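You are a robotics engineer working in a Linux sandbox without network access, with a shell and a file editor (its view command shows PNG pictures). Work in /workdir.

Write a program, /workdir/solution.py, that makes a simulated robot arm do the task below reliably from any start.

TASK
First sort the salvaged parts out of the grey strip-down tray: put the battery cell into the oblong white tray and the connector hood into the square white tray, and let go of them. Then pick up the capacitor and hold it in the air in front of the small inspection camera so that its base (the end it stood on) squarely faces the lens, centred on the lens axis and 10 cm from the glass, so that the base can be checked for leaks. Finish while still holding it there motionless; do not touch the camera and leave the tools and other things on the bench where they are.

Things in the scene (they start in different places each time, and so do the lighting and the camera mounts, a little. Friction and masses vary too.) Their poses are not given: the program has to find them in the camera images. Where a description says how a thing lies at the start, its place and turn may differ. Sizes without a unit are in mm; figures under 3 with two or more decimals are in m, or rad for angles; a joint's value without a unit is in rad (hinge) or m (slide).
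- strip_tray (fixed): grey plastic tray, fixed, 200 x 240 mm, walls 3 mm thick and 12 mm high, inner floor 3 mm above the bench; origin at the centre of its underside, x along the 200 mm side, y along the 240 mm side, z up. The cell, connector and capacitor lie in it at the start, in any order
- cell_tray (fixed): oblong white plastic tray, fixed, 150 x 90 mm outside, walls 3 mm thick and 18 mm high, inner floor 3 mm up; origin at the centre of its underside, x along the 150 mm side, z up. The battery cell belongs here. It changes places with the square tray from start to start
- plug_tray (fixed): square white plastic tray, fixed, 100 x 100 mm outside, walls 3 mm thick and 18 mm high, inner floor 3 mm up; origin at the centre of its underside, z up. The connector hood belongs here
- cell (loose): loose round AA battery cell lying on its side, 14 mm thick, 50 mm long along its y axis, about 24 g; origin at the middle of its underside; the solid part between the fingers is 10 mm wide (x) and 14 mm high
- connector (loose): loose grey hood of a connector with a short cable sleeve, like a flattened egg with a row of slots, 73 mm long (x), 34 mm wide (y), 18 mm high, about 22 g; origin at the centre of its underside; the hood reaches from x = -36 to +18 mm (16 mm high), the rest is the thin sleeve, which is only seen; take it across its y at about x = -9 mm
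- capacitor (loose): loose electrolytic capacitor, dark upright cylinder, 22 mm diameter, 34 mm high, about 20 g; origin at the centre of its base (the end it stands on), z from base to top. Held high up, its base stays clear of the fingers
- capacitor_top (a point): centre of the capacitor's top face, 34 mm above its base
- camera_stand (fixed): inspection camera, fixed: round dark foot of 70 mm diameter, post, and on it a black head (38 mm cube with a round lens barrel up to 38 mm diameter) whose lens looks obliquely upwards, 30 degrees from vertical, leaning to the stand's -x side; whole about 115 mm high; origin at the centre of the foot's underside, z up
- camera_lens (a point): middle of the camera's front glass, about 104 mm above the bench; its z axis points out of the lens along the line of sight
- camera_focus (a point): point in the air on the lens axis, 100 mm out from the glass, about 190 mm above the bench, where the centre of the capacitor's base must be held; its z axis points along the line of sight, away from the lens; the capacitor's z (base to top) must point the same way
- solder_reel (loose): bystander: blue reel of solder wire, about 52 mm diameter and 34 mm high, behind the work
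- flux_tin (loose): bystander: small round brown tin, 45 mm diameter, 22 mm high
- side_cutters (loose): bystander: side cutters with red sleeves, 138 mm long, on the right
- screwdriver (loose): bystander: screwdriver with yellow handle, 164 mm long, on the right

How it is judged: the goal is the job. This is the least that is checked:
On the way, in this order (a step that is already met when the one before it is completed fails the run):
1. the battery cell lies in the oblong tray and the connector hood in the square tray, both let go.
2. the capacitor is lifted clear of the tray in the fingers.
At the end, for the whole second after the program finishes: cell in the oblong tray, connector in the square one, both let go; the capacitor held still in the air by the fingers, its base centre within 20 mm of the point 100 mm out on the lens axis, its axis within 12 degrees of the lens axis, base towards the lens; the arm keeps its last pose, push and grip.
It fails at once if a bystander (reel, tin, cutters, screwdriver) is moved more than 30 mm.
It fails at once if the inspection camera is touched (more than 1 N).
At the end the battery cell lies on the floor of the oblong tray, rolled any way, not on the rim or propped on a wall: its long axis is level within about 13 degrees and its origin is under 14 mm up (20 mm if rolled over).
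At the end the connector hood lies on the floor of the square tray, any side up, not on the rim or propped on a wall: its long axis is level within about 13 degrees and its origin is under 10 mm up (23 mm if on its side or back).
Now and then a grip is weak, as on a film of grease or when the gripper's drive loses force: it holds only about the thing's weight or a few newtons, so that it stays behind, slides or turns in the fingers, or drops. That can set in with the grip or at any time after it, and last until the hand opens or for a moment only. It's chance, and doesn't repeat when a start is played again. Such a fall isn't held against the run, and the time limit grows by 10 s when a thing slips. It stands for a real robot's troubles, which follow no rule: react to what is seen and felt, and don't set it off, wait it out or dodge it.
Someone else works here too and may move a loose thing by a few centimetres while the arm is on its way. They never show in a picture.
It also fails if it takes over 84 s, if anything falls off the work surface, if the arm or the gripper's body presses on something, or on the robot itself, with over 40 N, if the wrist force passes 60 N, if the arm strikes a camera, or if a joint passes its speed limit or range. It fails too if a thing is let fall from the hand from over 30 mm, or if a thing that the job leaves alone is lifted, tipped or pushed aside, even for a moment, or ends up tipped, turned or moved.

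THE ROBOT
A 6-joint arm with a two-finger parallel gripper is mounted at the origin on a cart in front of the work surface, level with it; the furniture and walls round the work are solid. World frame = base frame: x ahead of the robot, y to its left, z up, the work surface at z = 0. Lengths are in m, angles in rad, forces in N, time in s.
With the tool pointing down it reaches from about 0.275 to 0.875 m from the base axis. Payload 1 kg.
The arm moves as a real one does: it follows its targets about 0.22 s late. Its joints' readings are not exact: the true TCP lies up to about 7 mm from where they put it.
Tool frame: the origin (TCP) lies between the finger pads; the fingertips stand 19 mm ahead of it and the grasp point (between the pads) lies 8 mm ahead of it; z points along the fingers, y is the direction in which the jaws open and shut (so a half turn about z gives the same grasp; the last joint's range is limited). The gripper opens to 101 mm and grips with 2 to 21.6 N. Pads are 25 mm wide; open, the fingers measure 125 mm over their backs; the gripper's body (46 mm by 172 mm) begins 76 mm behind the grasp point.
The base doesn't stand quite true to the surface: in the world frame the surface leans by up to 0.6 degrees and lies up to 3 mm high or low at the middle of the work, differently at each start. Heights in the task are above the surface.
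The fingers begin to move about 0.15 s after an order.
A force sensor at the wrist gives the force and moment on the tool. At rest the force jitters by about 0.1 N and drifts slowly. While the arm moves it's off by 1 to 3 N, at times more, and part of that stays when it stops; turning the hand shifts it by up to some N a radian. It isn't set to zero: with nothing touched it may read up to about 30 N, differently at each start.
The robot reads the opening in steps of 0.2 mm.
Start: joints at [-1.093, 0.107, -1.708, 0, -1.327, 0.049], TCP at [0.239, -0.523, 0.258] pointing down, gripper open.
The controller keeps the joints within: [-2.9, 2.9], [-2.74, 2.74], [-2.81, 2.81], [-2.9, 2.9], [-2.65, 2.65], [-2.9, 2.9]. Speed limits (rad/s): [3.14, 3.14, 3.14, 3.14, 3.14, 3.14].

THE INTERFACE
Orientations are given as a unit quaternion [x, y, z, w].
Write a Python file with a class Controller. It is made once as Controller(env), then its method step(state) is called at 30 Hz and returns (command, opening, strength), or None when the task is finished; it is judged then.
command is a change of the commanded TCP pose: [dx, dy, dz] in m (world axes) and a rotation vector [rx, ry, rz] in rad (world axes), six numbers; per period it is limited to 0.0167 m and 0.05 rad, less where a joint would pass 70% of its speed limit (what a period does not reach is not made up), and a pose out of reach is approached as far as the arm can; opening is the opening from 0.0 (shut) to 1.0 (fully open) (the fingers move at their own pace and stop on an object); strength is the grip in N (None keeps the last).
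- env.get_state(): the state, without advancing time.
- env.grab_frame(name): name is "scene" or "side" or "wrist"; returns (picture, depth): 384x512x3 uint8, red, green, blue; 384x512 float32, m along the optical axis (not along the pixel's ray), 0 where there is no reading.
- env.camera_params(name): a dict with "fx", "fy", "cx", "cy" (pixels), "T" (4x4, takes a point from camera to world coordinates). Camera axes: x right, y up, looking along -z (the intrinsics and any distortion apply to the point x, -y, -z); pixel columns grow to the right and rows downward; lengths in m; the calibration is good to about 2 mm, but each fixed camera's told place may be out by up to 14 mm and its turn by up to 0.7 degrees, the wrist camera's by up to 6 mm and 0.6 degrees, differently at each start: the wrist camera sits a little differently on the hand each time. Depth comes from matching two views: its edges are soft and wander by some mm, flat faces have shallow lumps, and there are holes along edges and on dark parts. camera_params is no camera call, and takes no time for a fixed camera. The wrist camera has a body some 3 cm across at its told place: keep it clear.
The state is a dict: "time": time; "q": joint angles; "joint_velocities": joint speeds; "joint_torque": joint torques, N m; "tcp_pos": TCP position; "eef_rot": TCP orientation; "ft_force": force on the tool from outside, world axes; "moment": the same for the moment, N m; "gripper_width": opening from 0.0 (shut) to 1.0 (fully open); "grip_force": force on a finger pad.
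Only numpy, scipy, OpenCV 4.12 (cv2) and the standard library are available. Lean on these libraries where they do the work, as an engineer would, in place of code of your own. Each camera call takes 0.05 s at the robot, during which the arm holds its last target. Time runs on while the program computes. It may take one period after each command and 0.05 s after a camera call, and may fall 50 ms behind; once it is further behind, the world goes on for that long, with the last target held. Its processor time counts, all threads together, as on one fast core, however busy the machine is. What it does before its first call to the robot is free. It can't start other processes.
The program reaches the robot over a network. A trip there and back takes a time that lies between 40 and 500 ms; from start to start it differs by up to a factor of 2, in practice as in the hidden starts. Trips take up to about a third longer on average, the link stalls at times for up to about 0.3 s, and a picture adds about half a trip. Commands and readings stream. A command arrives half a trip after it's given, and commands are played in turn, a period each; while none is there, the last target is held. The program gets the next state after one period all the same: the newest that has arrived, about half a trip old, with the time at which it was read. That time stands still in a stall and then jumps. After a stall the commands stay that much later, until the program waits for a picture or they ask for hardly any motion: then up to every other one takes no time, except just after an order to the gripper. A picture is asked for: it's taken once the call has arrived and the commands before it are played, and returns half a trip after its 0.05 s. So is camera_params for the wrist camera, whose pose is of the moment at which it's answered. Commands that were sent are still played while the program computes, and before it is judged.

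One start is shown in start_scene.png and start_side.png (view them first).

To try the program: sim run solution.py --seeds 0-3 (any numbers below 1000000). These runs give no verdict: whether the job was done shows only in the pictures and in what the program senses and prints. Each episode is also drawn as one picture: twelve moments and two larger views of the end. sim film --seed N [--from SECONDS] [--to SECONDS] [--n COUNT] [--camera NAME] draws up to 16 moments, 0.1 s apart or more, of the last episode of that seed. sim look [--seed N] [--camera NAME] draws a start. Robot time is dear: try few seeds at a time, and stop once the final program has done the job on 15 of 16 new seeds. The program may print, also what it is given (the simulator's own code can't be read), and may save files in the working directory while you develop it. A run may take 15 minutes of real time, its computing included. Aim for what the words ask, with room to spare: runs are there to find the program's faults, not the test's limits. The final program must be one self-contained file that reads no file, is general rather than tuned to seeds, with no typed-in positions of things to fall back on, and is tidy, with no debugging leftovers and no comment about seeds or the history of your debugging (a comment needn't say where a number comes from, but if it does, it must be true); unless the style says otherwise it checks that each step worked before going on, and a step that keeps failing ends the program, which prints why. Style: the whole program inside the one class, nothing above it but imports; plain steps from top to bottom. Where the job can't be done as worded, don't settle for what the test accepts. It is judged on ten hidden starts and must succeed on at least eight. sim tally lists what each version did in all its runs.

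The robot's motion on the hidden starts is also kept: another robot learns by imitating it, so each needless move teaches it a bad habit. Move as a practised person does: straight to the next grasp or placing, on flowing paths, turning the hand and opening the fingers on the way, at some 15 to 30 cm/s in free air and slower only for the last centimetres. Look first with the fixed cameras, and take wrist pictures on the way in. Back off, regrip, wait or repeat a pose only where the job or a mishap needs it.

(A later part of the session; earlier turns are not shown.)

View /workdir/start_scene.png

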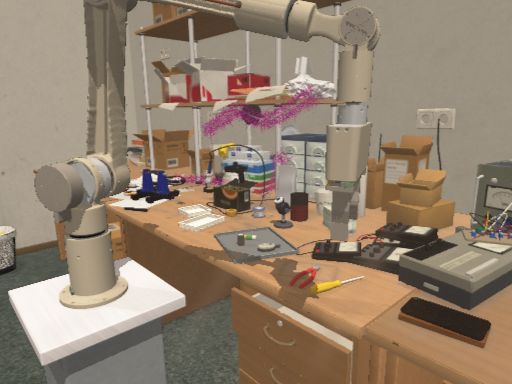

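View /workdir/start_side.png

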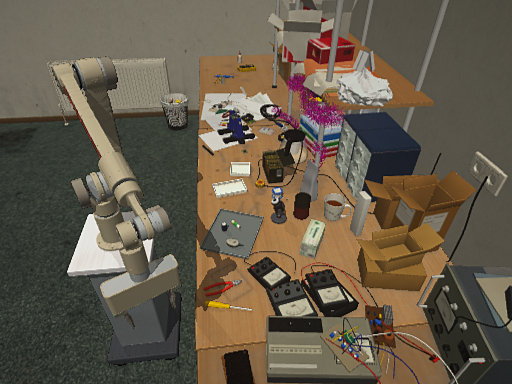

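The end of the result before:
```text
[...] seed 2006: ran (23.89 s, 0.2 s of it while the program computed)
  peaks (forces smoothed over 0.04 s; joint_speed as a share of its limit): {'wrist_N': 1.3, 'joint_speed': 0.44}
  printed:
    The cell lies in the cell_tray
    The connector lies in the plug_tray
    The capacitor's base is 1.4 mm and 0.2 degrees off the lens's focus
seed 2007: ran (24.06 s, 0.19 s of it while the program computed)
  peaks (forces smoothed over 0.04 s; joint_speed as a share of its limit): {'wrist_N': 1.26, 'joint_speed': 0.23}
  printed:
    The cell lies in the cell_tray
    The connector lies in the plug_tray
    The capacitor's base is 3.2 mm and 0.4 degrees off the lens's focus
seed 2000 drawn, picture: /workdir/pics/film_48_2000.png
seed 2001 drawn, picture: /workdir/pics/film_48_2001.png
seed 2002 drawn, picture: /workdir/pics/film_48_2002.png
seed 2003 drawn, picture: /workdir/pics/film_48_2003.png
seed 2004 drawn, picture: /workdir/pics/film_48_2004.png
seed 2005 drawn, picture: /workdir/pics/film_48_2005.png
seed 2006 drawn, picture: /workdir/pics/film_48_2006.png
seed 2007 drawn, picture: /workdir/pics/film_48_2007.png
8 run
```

```bash
cd /workdir && md5sum solution.py && sim run solution.py --seeds 2008-2015 > f2.txt 2>&1; cat f2.txt
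```

```text
42e96af071d2931b760950a523bbf8b7  solution.py
seed 2008: ran (26.22 s, 0.2 s of it while the program computed)
  peaks (forces smoothed over 0.04 s; joint_speed as a share of its limit): {'wrist_N': 2.75, 'joint_speed': 0.27}
  printed:
    The cell lies in the cell_tray
    The connector has slipped from the fingers
    The connector lies in the plug_tray
    The capacitor's base is 1.7 mm and 0.6 degrees off the lens's focus
seed 2009: ran (24.74 s, 0.2 s of it while the program computed)
  peaks (forces smoothed over 0.04 s; joint_speed as a share of its limit): {'wrist_N': 1.2, 'joint_speed': 0.3}
  printed:
    The cell lies in the cell_tray
    The connector lies in the plug_tray
    The capacitor's base is 1.1 mm and 0.3 degrees off the lens's focus
seed 2010: ran (22.29 s, 0.19 s of it while the program computed)
  peaks (forces smoothed over 0.04 s; joint_speed as a share of its limit): {'wrist_N': 1.25, 'joint_speed': 0.35}
  printed:
    The cell lies in the cell_tray
    The connector lies in the plug_tray
    The capacitor's base is 1.2 mm and 0.8 degrees off the lens's focus
seed 2011: ran (26.4 s, 0.25 s of it while the program computed)
  peaks (forces smoothed over 0.04 s; joint_speed as a share of its limit): {'wrist_N': 1.37, 'joint_speed': 0.55}
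  printed:
    The cell lies in the cell_tray
    The connector needs another approach
    The connector lies in the plug_tray
    The capacitor's base is 0.6 mm and 0.5 degrees off the lens's focus
seed 2012: ran (23.73 s, 0.19 s of it while the program computed)
  peaks (forces smoothed over 0.04 s; joint_speed as a share of its limit): {'wrist_N': 1.29, 'joint_speed': 0.28}
  printed:
    The cell lies in the cell_tray
    The connector lies in the plug_tray
    The capacitor's base is 1.9 mm and 0.7 degrees off the lens's focus
seed 2013: ran (23.76 s, 0.19 s of it while the program computed)
  peaks (forces smoothed over 0.04 s; joint_speed as a share of its limit): {'wrist_N': 1.39, 'joint_speed': 0.54}
  printed:
    The cell lies in the cell_tray
    The connector lies in the plug_tray
    The capacitor's base is 3.3 mm and 0.6 degrees off the lens's focus
seed 2014: ran (23.47 s, 0.2 s of it while the program computed)
  peaks (forces smoothed over 0.04 s; joint_speed as a share of its limit): {'wrist_N': 1.32, 'joint_speed': 0.23}
  printed:
    The cell lies in the cell_tray
    The connector lies in the plug_tray
    The capacitor's base is 2.2 mm and 0.5 degrees off the lens's focus
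seed 2015: ran (24.13 s, 0.19 s of it while the program computed)
  peaks (forces smoothed over 0.04 s; joint_speed as a share of its limit): {'wrist_N': 1.32, 'joint_speed': 0.42}
  printed:
    The cell lies in the cell_tray
    The connector lies in the plug_tray
    The capacitor's base is 3.2 mm and 0.3 degrees off the lens's focus
seed 2008 drawn, picture: /workdir/pics/film_56_2008.png
seed 2009 drawn, picture: /workdir/pics/film_56_2009.png
seed 2010 drawn, picture: /workdir/pics/film_56_2010.png
seed 2011 drawn, picture: /workdir/pics/film_56_2011.png
seed 2012 drawn, picture: /workdir/pics/film_56_2012.png
seed 2013 drawn, picture: /workdir/pics/film_56_2013.png
seed 2014 drawn, picture: /workdir/pics/film_56_2014.png
seed 2015 drawn, picture: /workdir/pics/film_56_2015.png
8 run
```

```bash
cd /workdir && sim tally | tail -30; cat f1.txt; python3 - <<'E'
import cv2,numpy as np
for k,(n,ss) in enumerate([(48,range(2000,2004)),(48,range(2004,2008)),(56,range(2008,2012)),(56,range(2012,2016))]):
    ims=[cv2.imread(f'pics/film_{n}_{s}.png')[-455:] for s in ss]
    cv2.imwrite(f'end{k}.png',np.vstack(ims))
E
```

View /workdir/end0.png

```text
versions 1-1: 2 runs
version 2, probe1.py: 3 runs, on seeds 2,5,11; peak wrist force 1 N, highest fall 0 mm, largest shift of a thing to be left alone 0 mm
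version 3, probe0.py: 10 runs, on seeds 3-4,6-8,10,13-15,17; peak wrist force 1 N, highest fall 0 mm, largest shift of a thing to be left alone 0 mm
version 4, dev.py: 1 runs, on seeds 11; peak wrist force 2 N, highest fall 0 mm, largest shift of a thing to be left alone 0 mm
version 5, dev.py: 4 runs, on seeds 2-5; peak wrist force 1 N, highest fall 0 mm, largest shift of a thing to be left alone 0 mm
version 6, dev.py: 1 runs, on seeds 6; peak wrist force 5 N, highest fall 116 mm, largest shift of a thing to be left alone 0 mm
version 7, dev.py: 2 runs, on seeds 7-8; peak wrist force 5 N, highest fall 46 mm, largest shift of a thing to be left alone 0 mm
version 8, dev.py: 2 runs, on seeds 7-8; peak wrist force 2 N, highest fall 67 mm, largest shift of a thing to be left alone 0 mm
version 9, dev.py: 1 runs, on seeds 10; peak wrist force 22 N, highest fall 0 mm, largest shift of a thing to be left alone 0 mm
version 10, dev.py: 8 runs, on seeds 100-107; peak wrist force 4 N, highest fall 2 mm, largest shift of a thing to be left alone 0 mm
version 11, dev.py: 2 runs, on seeds 6,14; peak wrist force 21 N, highest fall 104 mm, largest shift of a thing to be left alone 0 mm
version 12, dev.py: 4 runs, on seeds 6,13,15,17; peak wrist force 1 N, highest fall 96 mm, largest shift of a thing to be left alone 0 mm
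version 13, solution.py as it stands: 16 runs, on seeds 2000-2015; peak wrist force 3 N, highest fall 1 mm, largest shift of a thing to be left alone 0 mm
seed 2000: ran (23.92 s, 0.19 s of it while the program computed)
  peaks (forces smoothed over 0.04 s; joint_speed as a share of its limit): {'wrist_N': 1.63, 'joint_speed': 0.47}
  printed:
    The cell lies in the cell_tray
    The connector lies in the plug_tray
    The capacitor's base is 2.2 mm and 0.9 degrees off the lens's focus
seed 2001: ran (27.75 s, 0.19 s of it while the program computed)
  peaks (forces smoothed over 0.04 s; joint_speed as a share of its limit): {'wrist_N': 2.32, 'joint_speed': 0.31}
  printed:
    The cell lies in the cell_tray
    The connector has slipped from the fingers
    The connector needs another approach
    The connector lies in the plug_tray
    The capacitor's base is 0.6 mm and 1.0 degrees off the lens's focus
seed 2002: ran (23.18 s, 0.19 s of it while the program computed)
  peaks (forces smoothed over 0.04 s; joint_speed as a share of its limit): {'wrist_N': 2.67, 'joint_speed': 0.32}
  printed:
    The cell lies in the cell_tray
    The connector lies in the plug_tray
    The capacitor's base is 3.1 mm and 0.7 degrees off the lens's focus
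seed 2003: ran (23.17 s, 0.19 s of it while the program computed)
  peaks (forces smoothed over 0.04 s; joint_speed as a share of its limit): {'wrist_N': 1.37, 'joint_speed': 0.32}
  printed:
    The cell lies in the cell_tray
    The connector lies in the plug_tray
    The capacitor's base is 3.8 mm and 0.9 degrees off the lens's focus
seed 2004: ran (28.53 s, 0.19 s of it while the program computed)
  peaks (forces smoothed over 0.04 s; joint_speed as a share of its limit): {'wrist_N': 1.7, 'joint_speed': 0.28}
  printed:
    The cell lies in the cell_tray
    The connector has slipped from the fingers
    The connector has slipped from the fingers
    The connector lies in the plug_tray
    The capacitor's base is 4.6 mm and 0.2 degrees off the lens's focus
seed 2005: ran (24.69 s, 0.24 s of it while the program computed)
  peaks (forces smoothed over 0.04 s; joint_speed as a share of its limit): {'wrist_N': 1.27, 'joint_speed': 0.29}
  printed:
    The cell lies in the cell_tray
    The connector lies in the plug_tray
    The capacitor's base is 1.2 mm and 0.9 degrees off the lens's focus
seed 2006: ran (23.89 s, 0.2 s of it while the program computed)
  peaks (forces smoothed over 0.04 s; joint_speed as a share of its limit): {'wrist_N': 1.3, 'joint_speed': 0.44}
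  printed:
    The cell lies in the cell_tray
    The connector lies in the plug_tray
    The capacitor's base is 1.4 mm and 0.2 degrees off the lens's focus
seed 2007: ran (24.06 s, 0.19 s of it while the program computed)
  peaks (forces smoothed over 0.04 s; joint_speed as a share of its limit): {'wrist_N': 1.26, 'joint_speed': 0.23}
  printed:
    The cell lies in the cell_tray
    The connector lies in the plug_tray
    The capacitor's base is 3.2 mm and 0.4 degrees off the lens's focus
seed 2000 drawn, picture: /workdir/pics/film_48_2000.png
seed 2001 drawn, picture: /workdir/pics/film_48_2001.png
seed 2002 drawn, picture: /workdir/pics/film_48_2002.png
seed 2003 drawn, picture: /workdir/pics/film_48_2003.png
seed 2004 drawn, picture: /workdir/pics/film_48_2004.png
seed 2005 drawn, picture: /workdir/pics/film_48_2005.png
seed 2006 drawn, picture: /workdir/pics/film_48_2006.png
seed 2007 drawn, picture: /workdir/pics/film_48_2007.png
8 run
```

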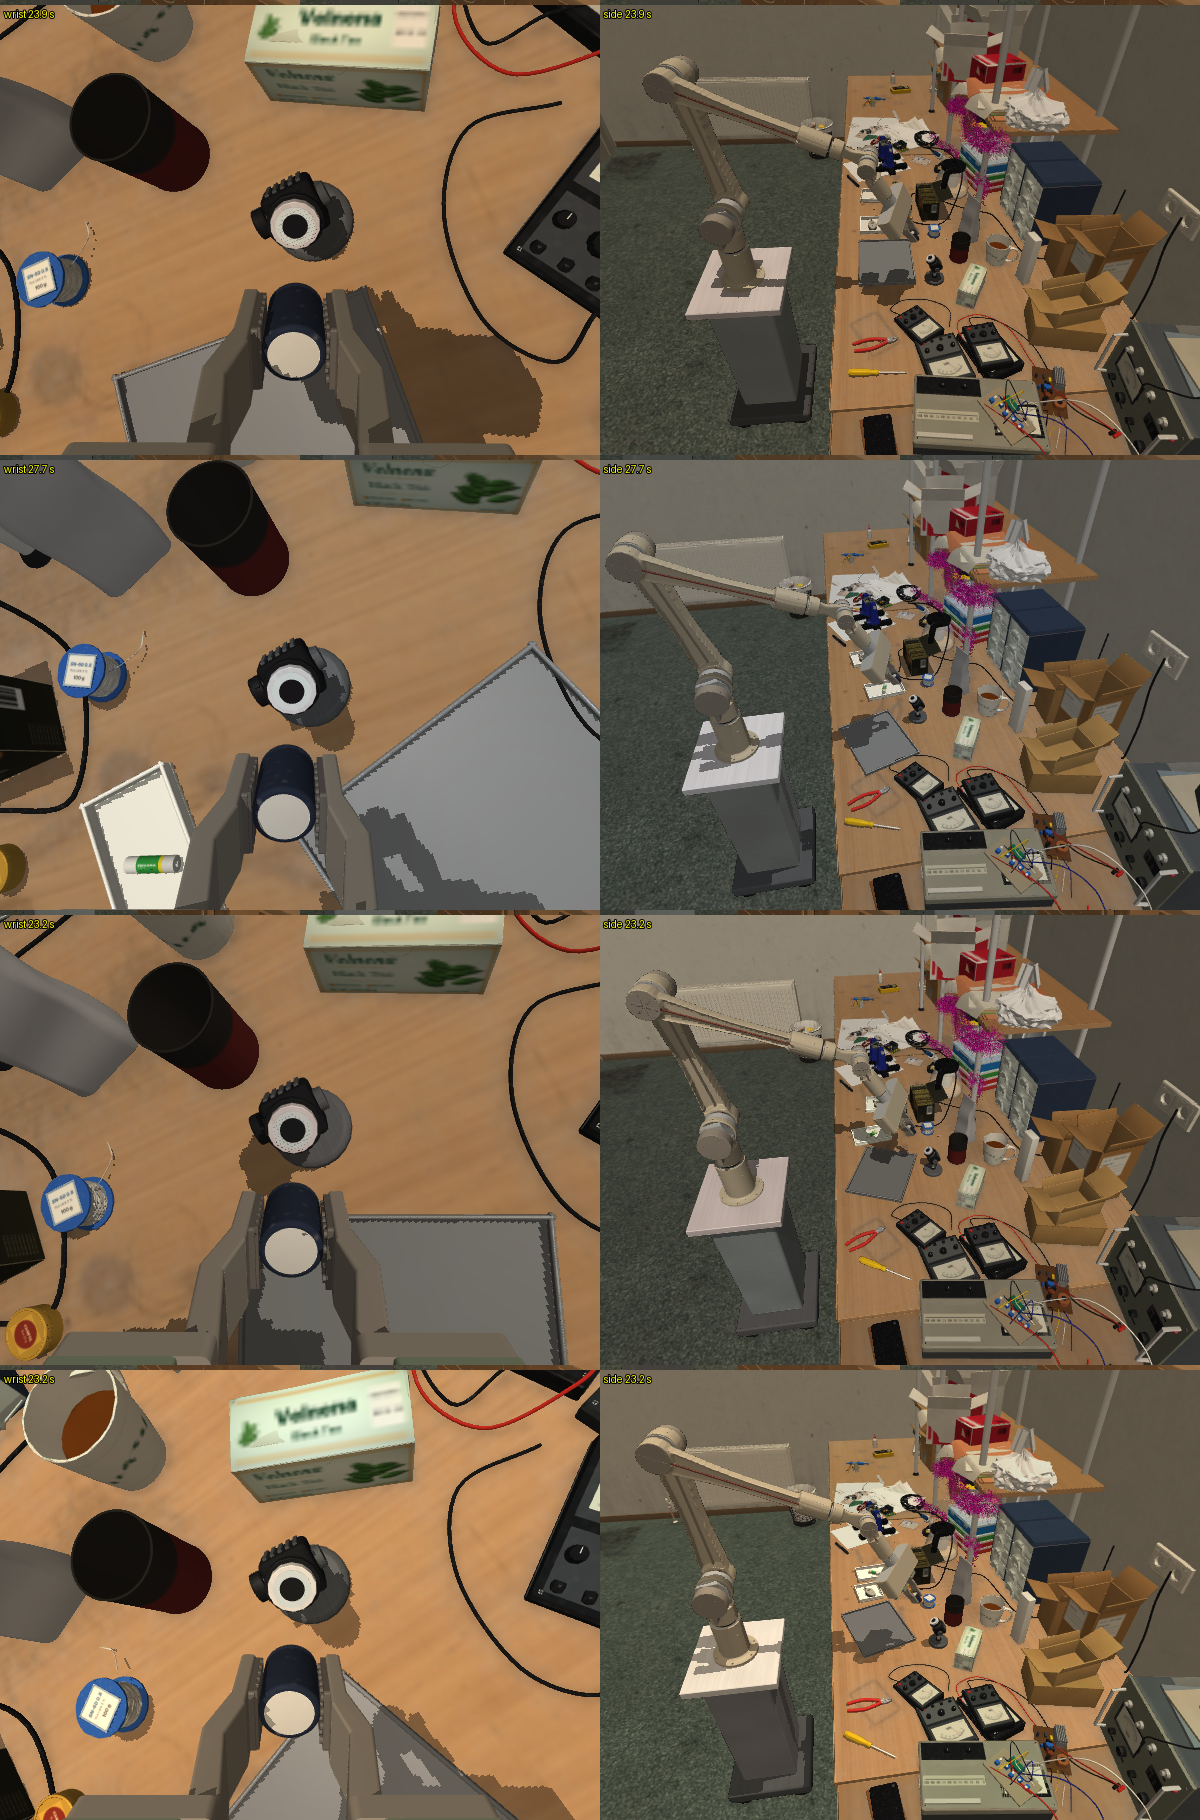

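```bash
cd /workdir && python3 - <<'E'
import cv2,numpy as np
fs=[f'pics/film_48_{s}.png' for s in range(2000,2008)]+[f'pics/film_56_{s}.png' for s in range(2008,2016)]
w=[];t=[]
for s,f in zip(range(2000,2016),fs):
    im=cv2.imread(f)[-450:]
    a=cv2.resize(im[:,:600],(400,300),interpolation=cv2.INTER_AREA); cv2.putText(a,str(s),(330,20),0,0.7,(0,255,255),2); w.append(a)
    b=cv2.resize(im[160:310,600+210:600+370],(400,375),interpolation=cv2.INTER_CUBIC); cv2.putText(b,str(s),(5,20),0,0.7,(0,255,255),2); t.append(b)
g=lambda L:np.vstack([np.hstack(L[i:i+4]) for i in range(0,len(L),4)])
cv2.imwrite('endw.png',g(w[4:])); cv2.imwrite('endt.png',g(t))
E
```

View /workdir/endw.png

View /workdir/endt.png

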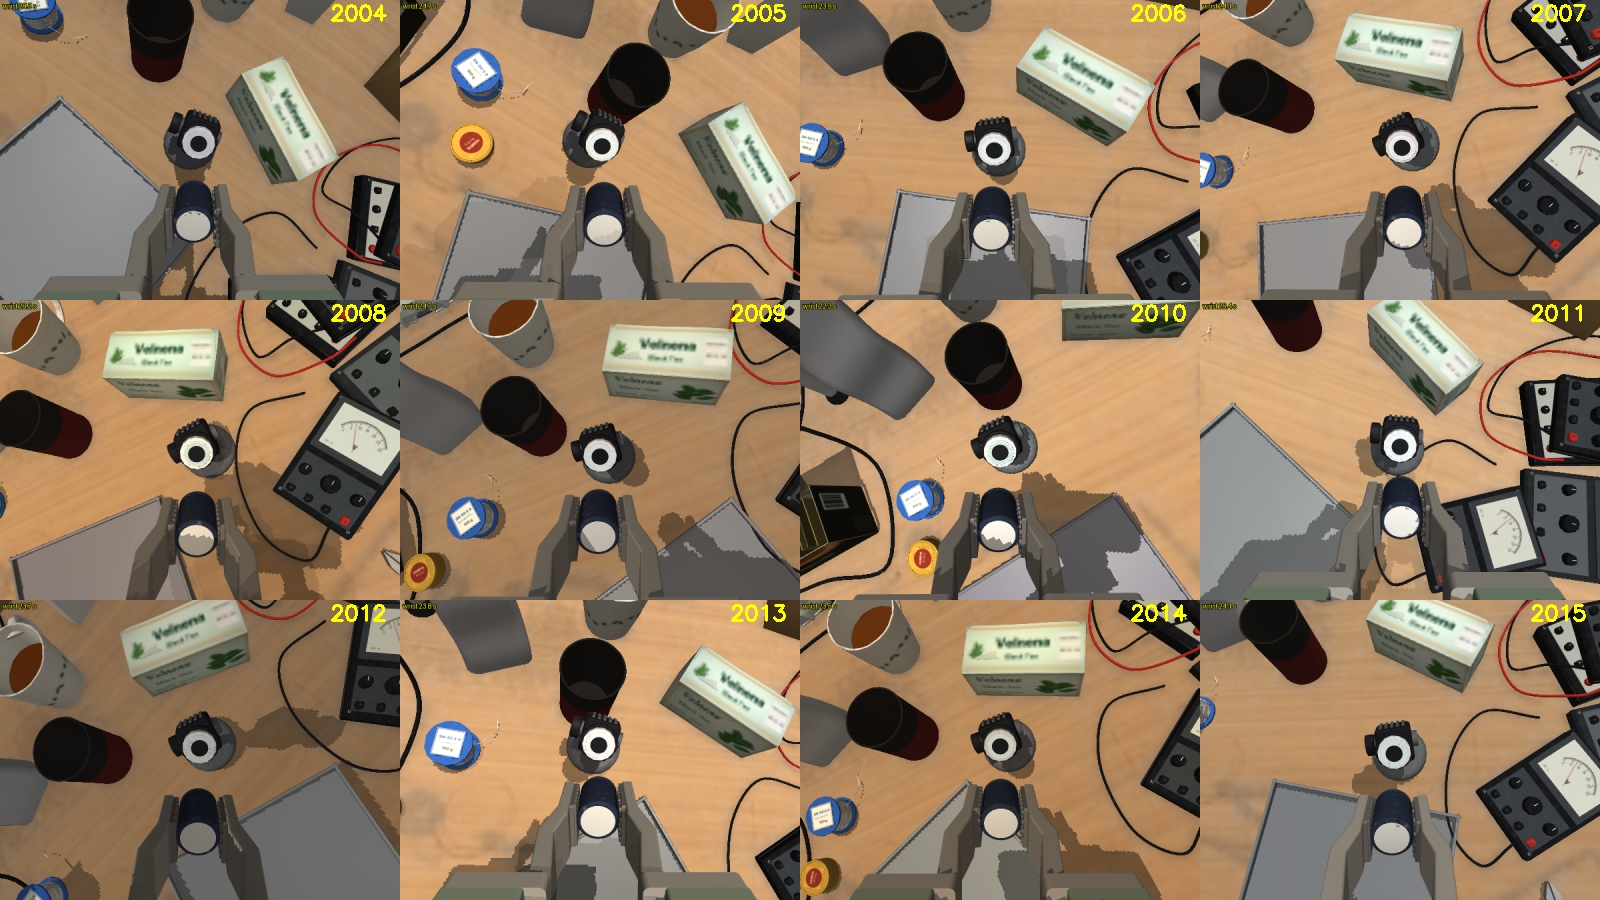

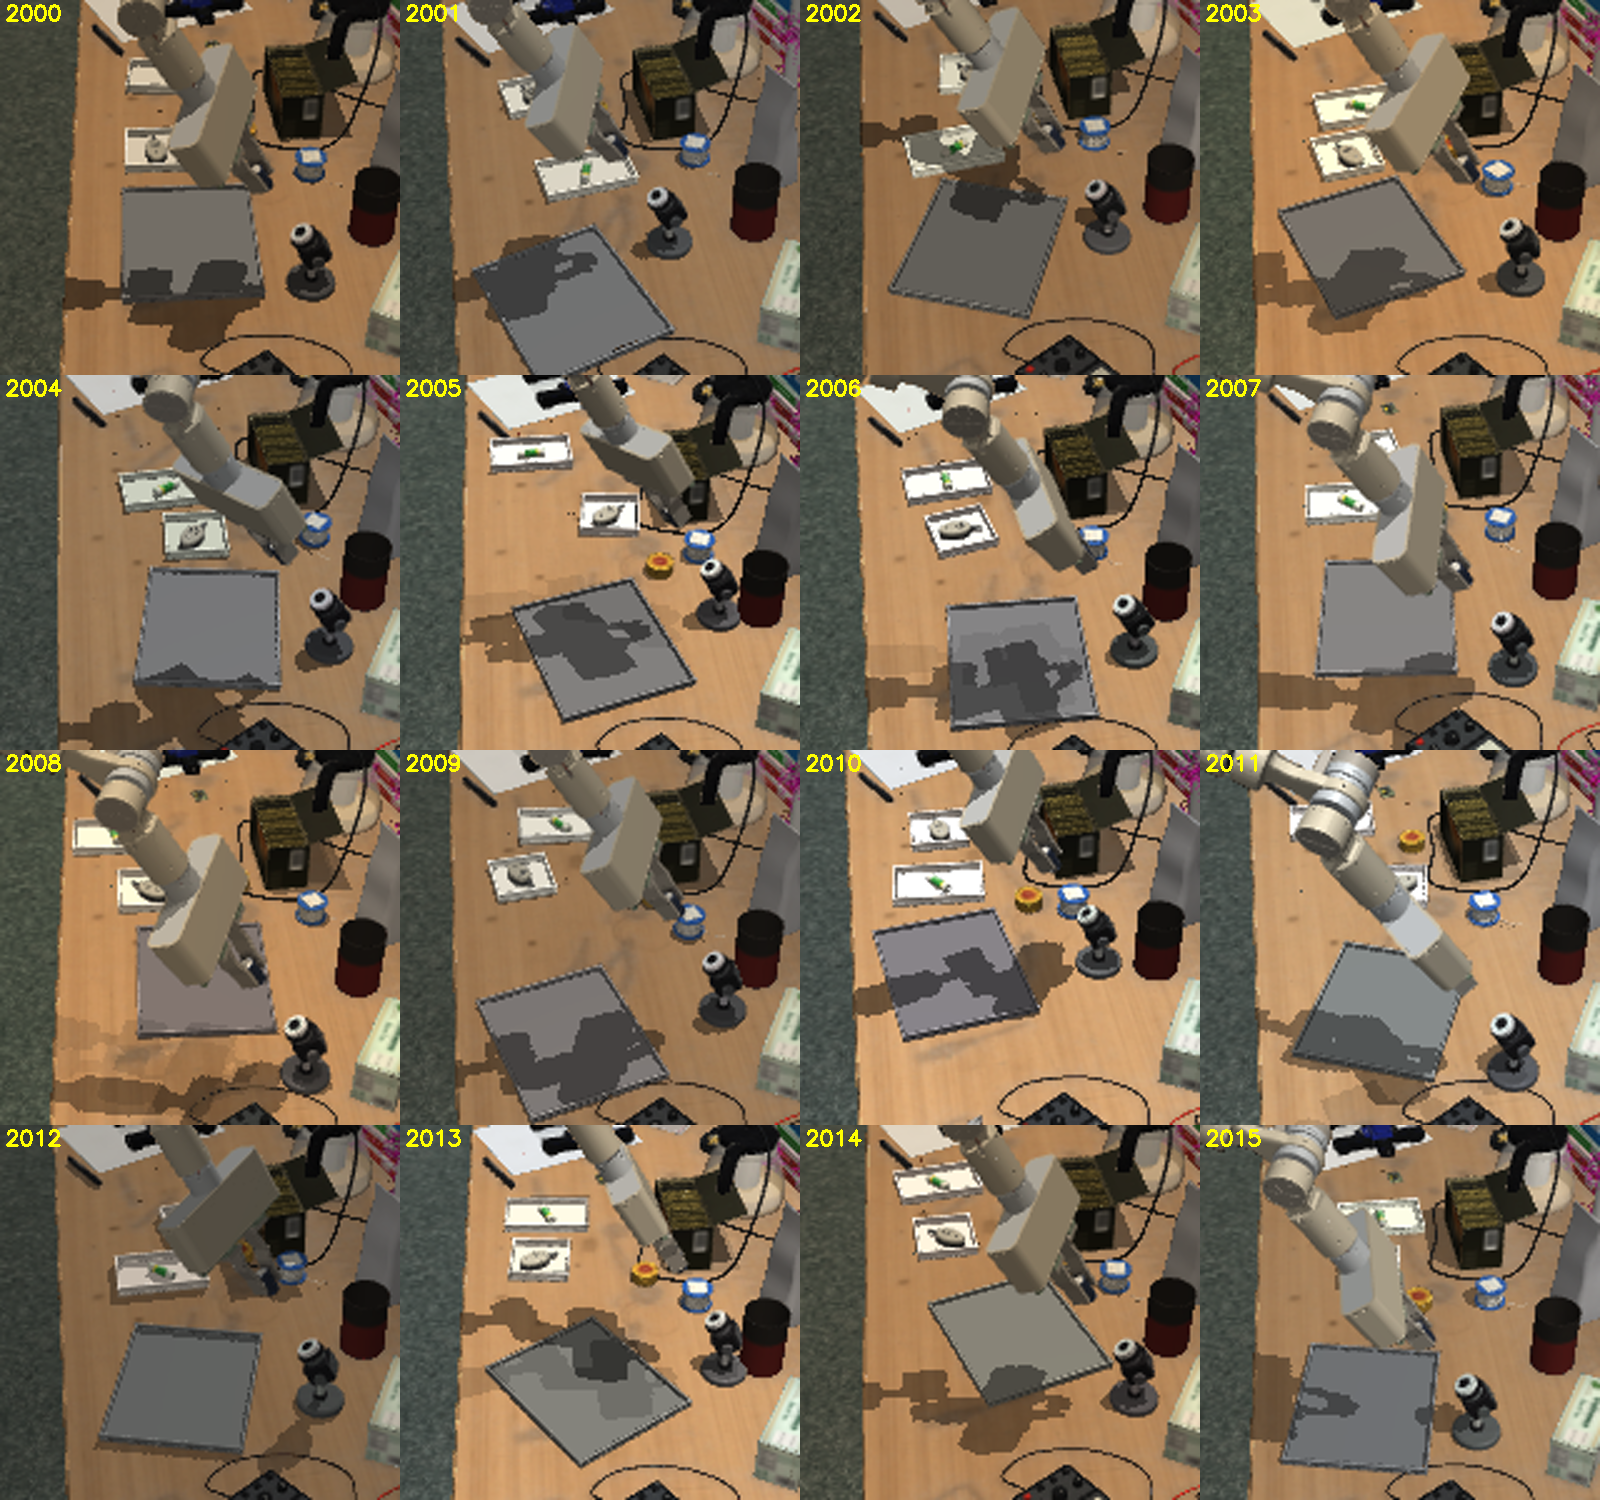

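```bash
cd /workdir && sim film --seed 2011 --from 8 --to 16 --n 16 --camera wrist; sim film --seed 2000 --from 16 --to 19 --n 2 --camera side; ls -t pics | head -3
```

```text
picture: /workdir/pics/part_1_2011.png
picture: /workdir/pics/part_2_2000.png
part_2_2000.png
part_1_2011.png
film_56_2015.png
```

View /workdir/pics/part_1_2011.png

```bash
cd /workdir && for p in "2000 23.9" "2001 27.7" "2002 23.2" "2007 24.0" "2008 26.2" "2011 26.4" "2012 23.7" "2015 24.1"; do set -- $p; a=$(python3 -c "print($2-4.5)"); b=$(python3 -c "print($2-4.3)"); sim film --seed $1 --from $a --to $b --n 2 --camera side; done; python3 -c "
import cv2,glob
for f in sorted(glob.glob('pics/part_*_20[01]?.png')): print(f,cv2.imread(f).shape)"
```

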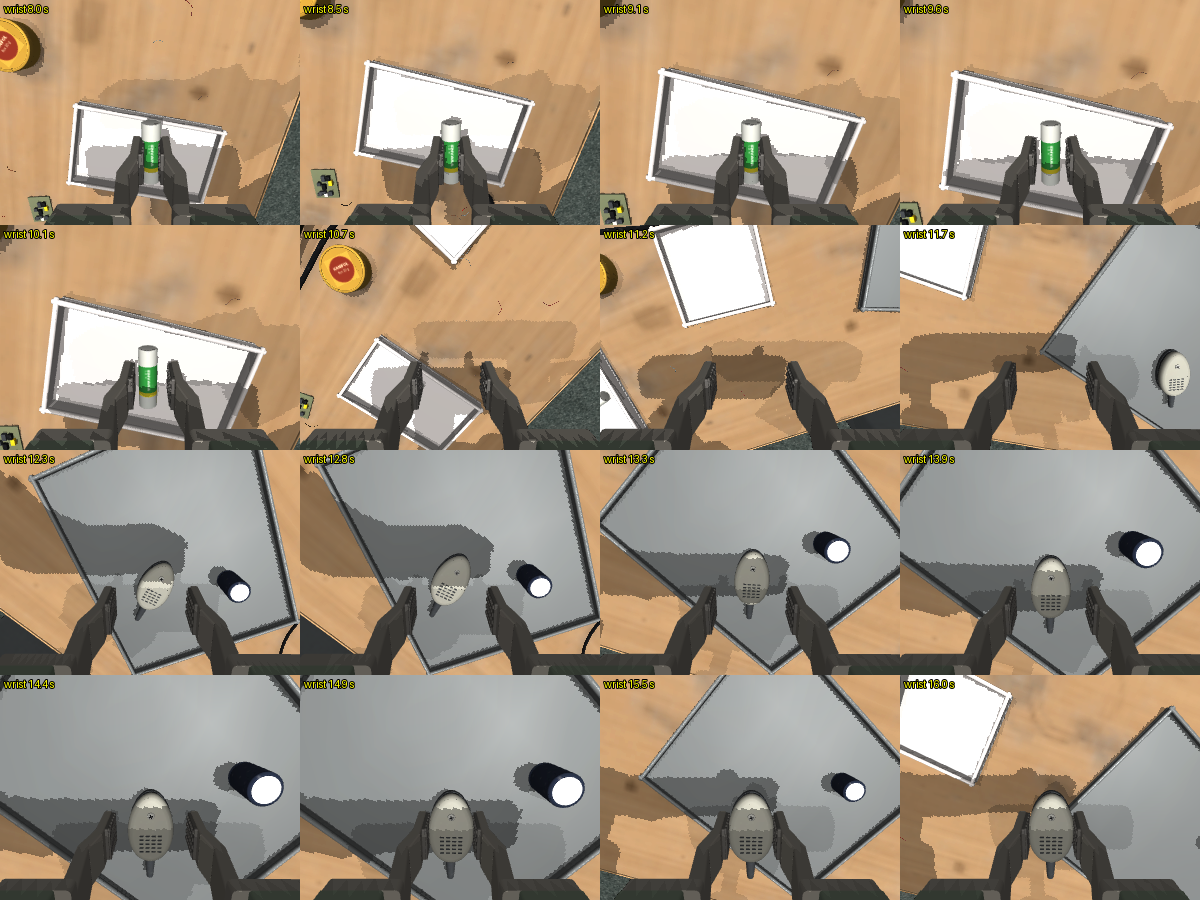

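```text
picture: /workdir/pics/part_3_2000.png
picture: /workdir/pics/part_4_2001.png
picture: /workdir/pics/part_5_2002.png
picture: /workdir/pics/part_6_2007.png
picture: /workdir/pics/part_7_2008.png
picture: /workdir/pics/part_8_2011.png
picture: /workdir/pics/part_9_2012.png
picture: /workdir/pics/part_10_2015.png
pics/part_10_2015.png (450, 1200, 3)
pics/part_1_2011.png (900, 1200, 3)
pics/part_2_2000.png (450, 1200, 3)
pics/part_3_2000.png (450, 1200, 3)
pics/part_4_2001.png (450, 1200, 3)
pics/part_5_2002.png (450, 1200, 3)
pics/part_6_2007.png (450, 1200, 3)
pics/part_7_2008.png (450, 1200, 3)
pics/part_8_2011.png (450, 1200, 3)
pics/part_9_2012.png (450, 1200, 3)
```

```bash
cd /workdir && python3 - <<'E'
import cv2,numpy as np
L=[]
for k,s in zip(range(3,11),[2000,2001,2002,2007,2008,2011,2012,2015]):
    im=cv2.imread(f'pics/part_{k}_{s}.png')
    b=cv2.resize(im[160:310,600+210:600+370],(400,375),interpolation=cv2.INTER_CUBIC); cv2.putText(b,str(s),(5,20),0,0.7,(0,255,255),2); L.append(b)
cv2.imwrite('endt.png',np.vstack([np.hstack(L[:4]),np.hstack(L[4:])]))
E
grep -nE '^[^ ]' solution.py; grep -niE 'seed|debug|open\(|imwrite' solution.py; md5sum solution.py
```

View /workdir/endt.png

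```text
1:import itertools
3:import cv2
4:import numpy as np
5:from scipy.interpolate import BPoly
6:from scipy.optimize import least_squares
7:from scipy.spatial import KDTree
8:from scipy.spatial.transform import Rotation
11:class Controller:
42e96af071d2931b760950a523bbf8b7  solution.py
```

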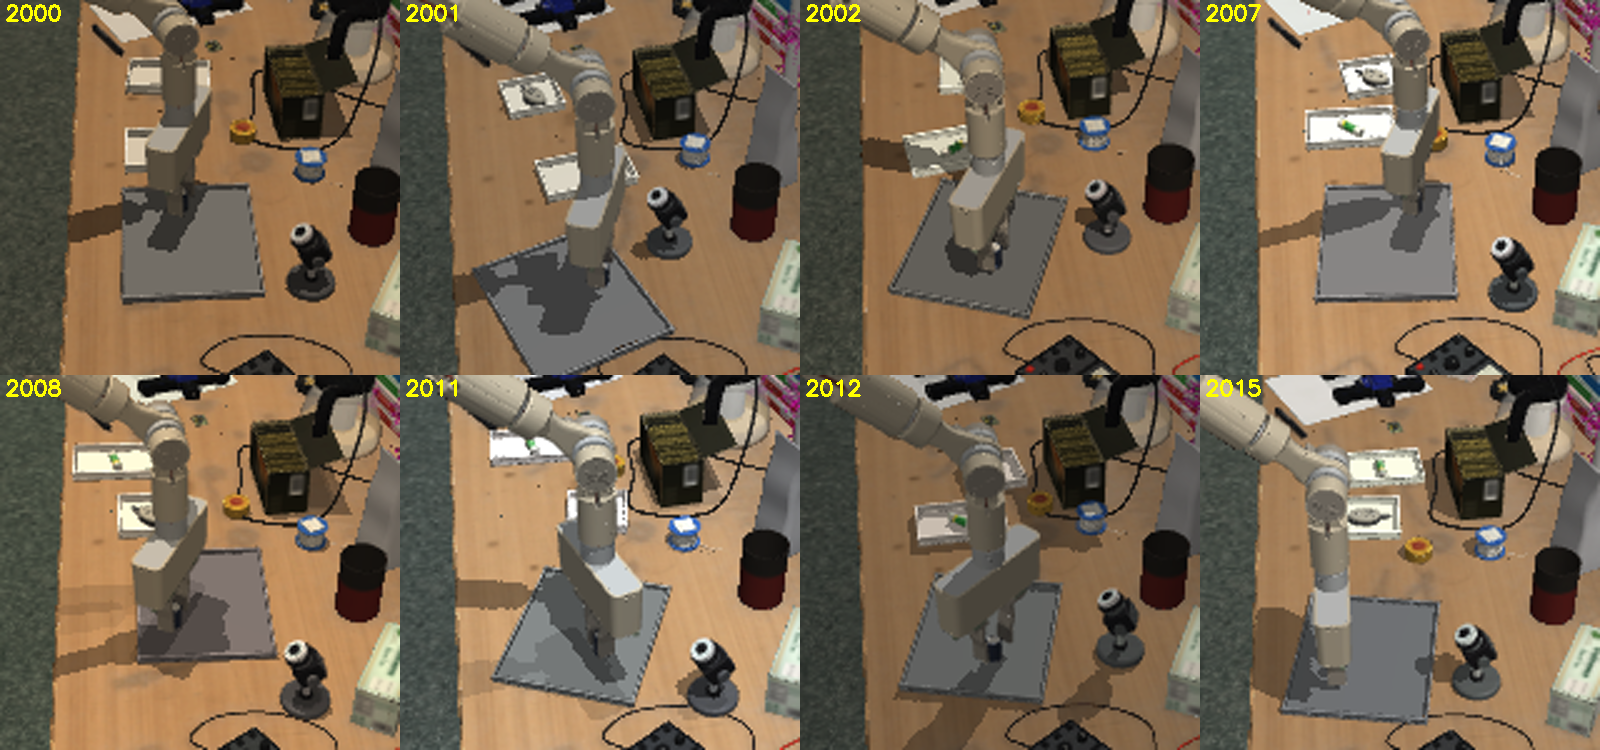

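```bash
cd /workdir && for p in "2000 23.0" "2002 22.5" "2011 25.5" "2012 23.0"; do set -- $p; b=$(python3 -c "print($2+0.2)"); sim film --seed $1 --from $2 --to $b --n 2 --camera scene; done; python3 - <<'E'
import cv2,numpy as np
L=[cv2.imread(f'pics/part_{k}_{s}.png')[:,600:] for k,s in zip(range(11,15),[2000,2002,2011,2012])]
cv2.imwrite('endt.png',cv2.resize(np.vstack([np.hstack(L[:2]),np.hstack(L[2:])]),None,fx=1.4,fy=1.4,interpolation=cv2.INTER_CUBIC))
E
```

View /workdir/endt.png

```text
picture: /workdir/pics/part_11_2000.png
picture: /workdir/pics/part_12_2002.png
picture: /workdir/pics/part_13_2011.png
picture: /workdir/pics/part_14_2012.png
```

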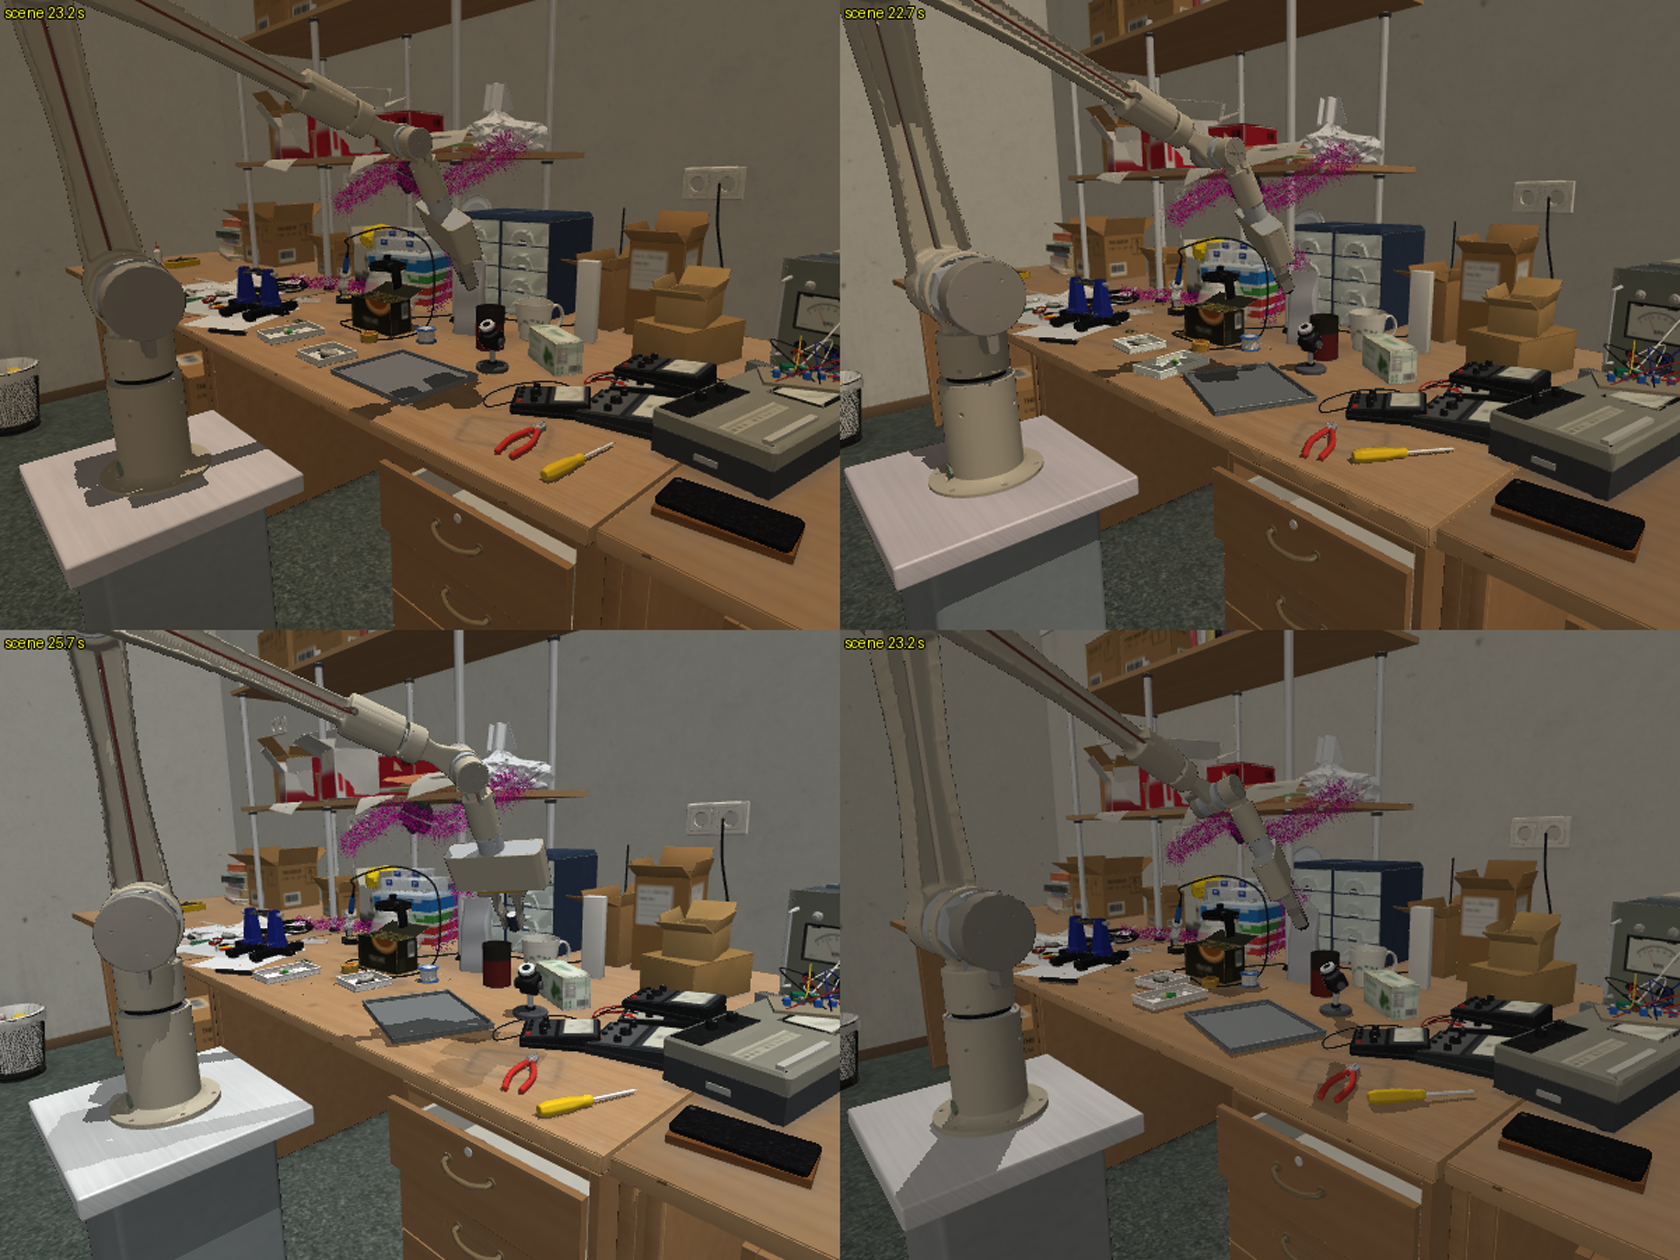

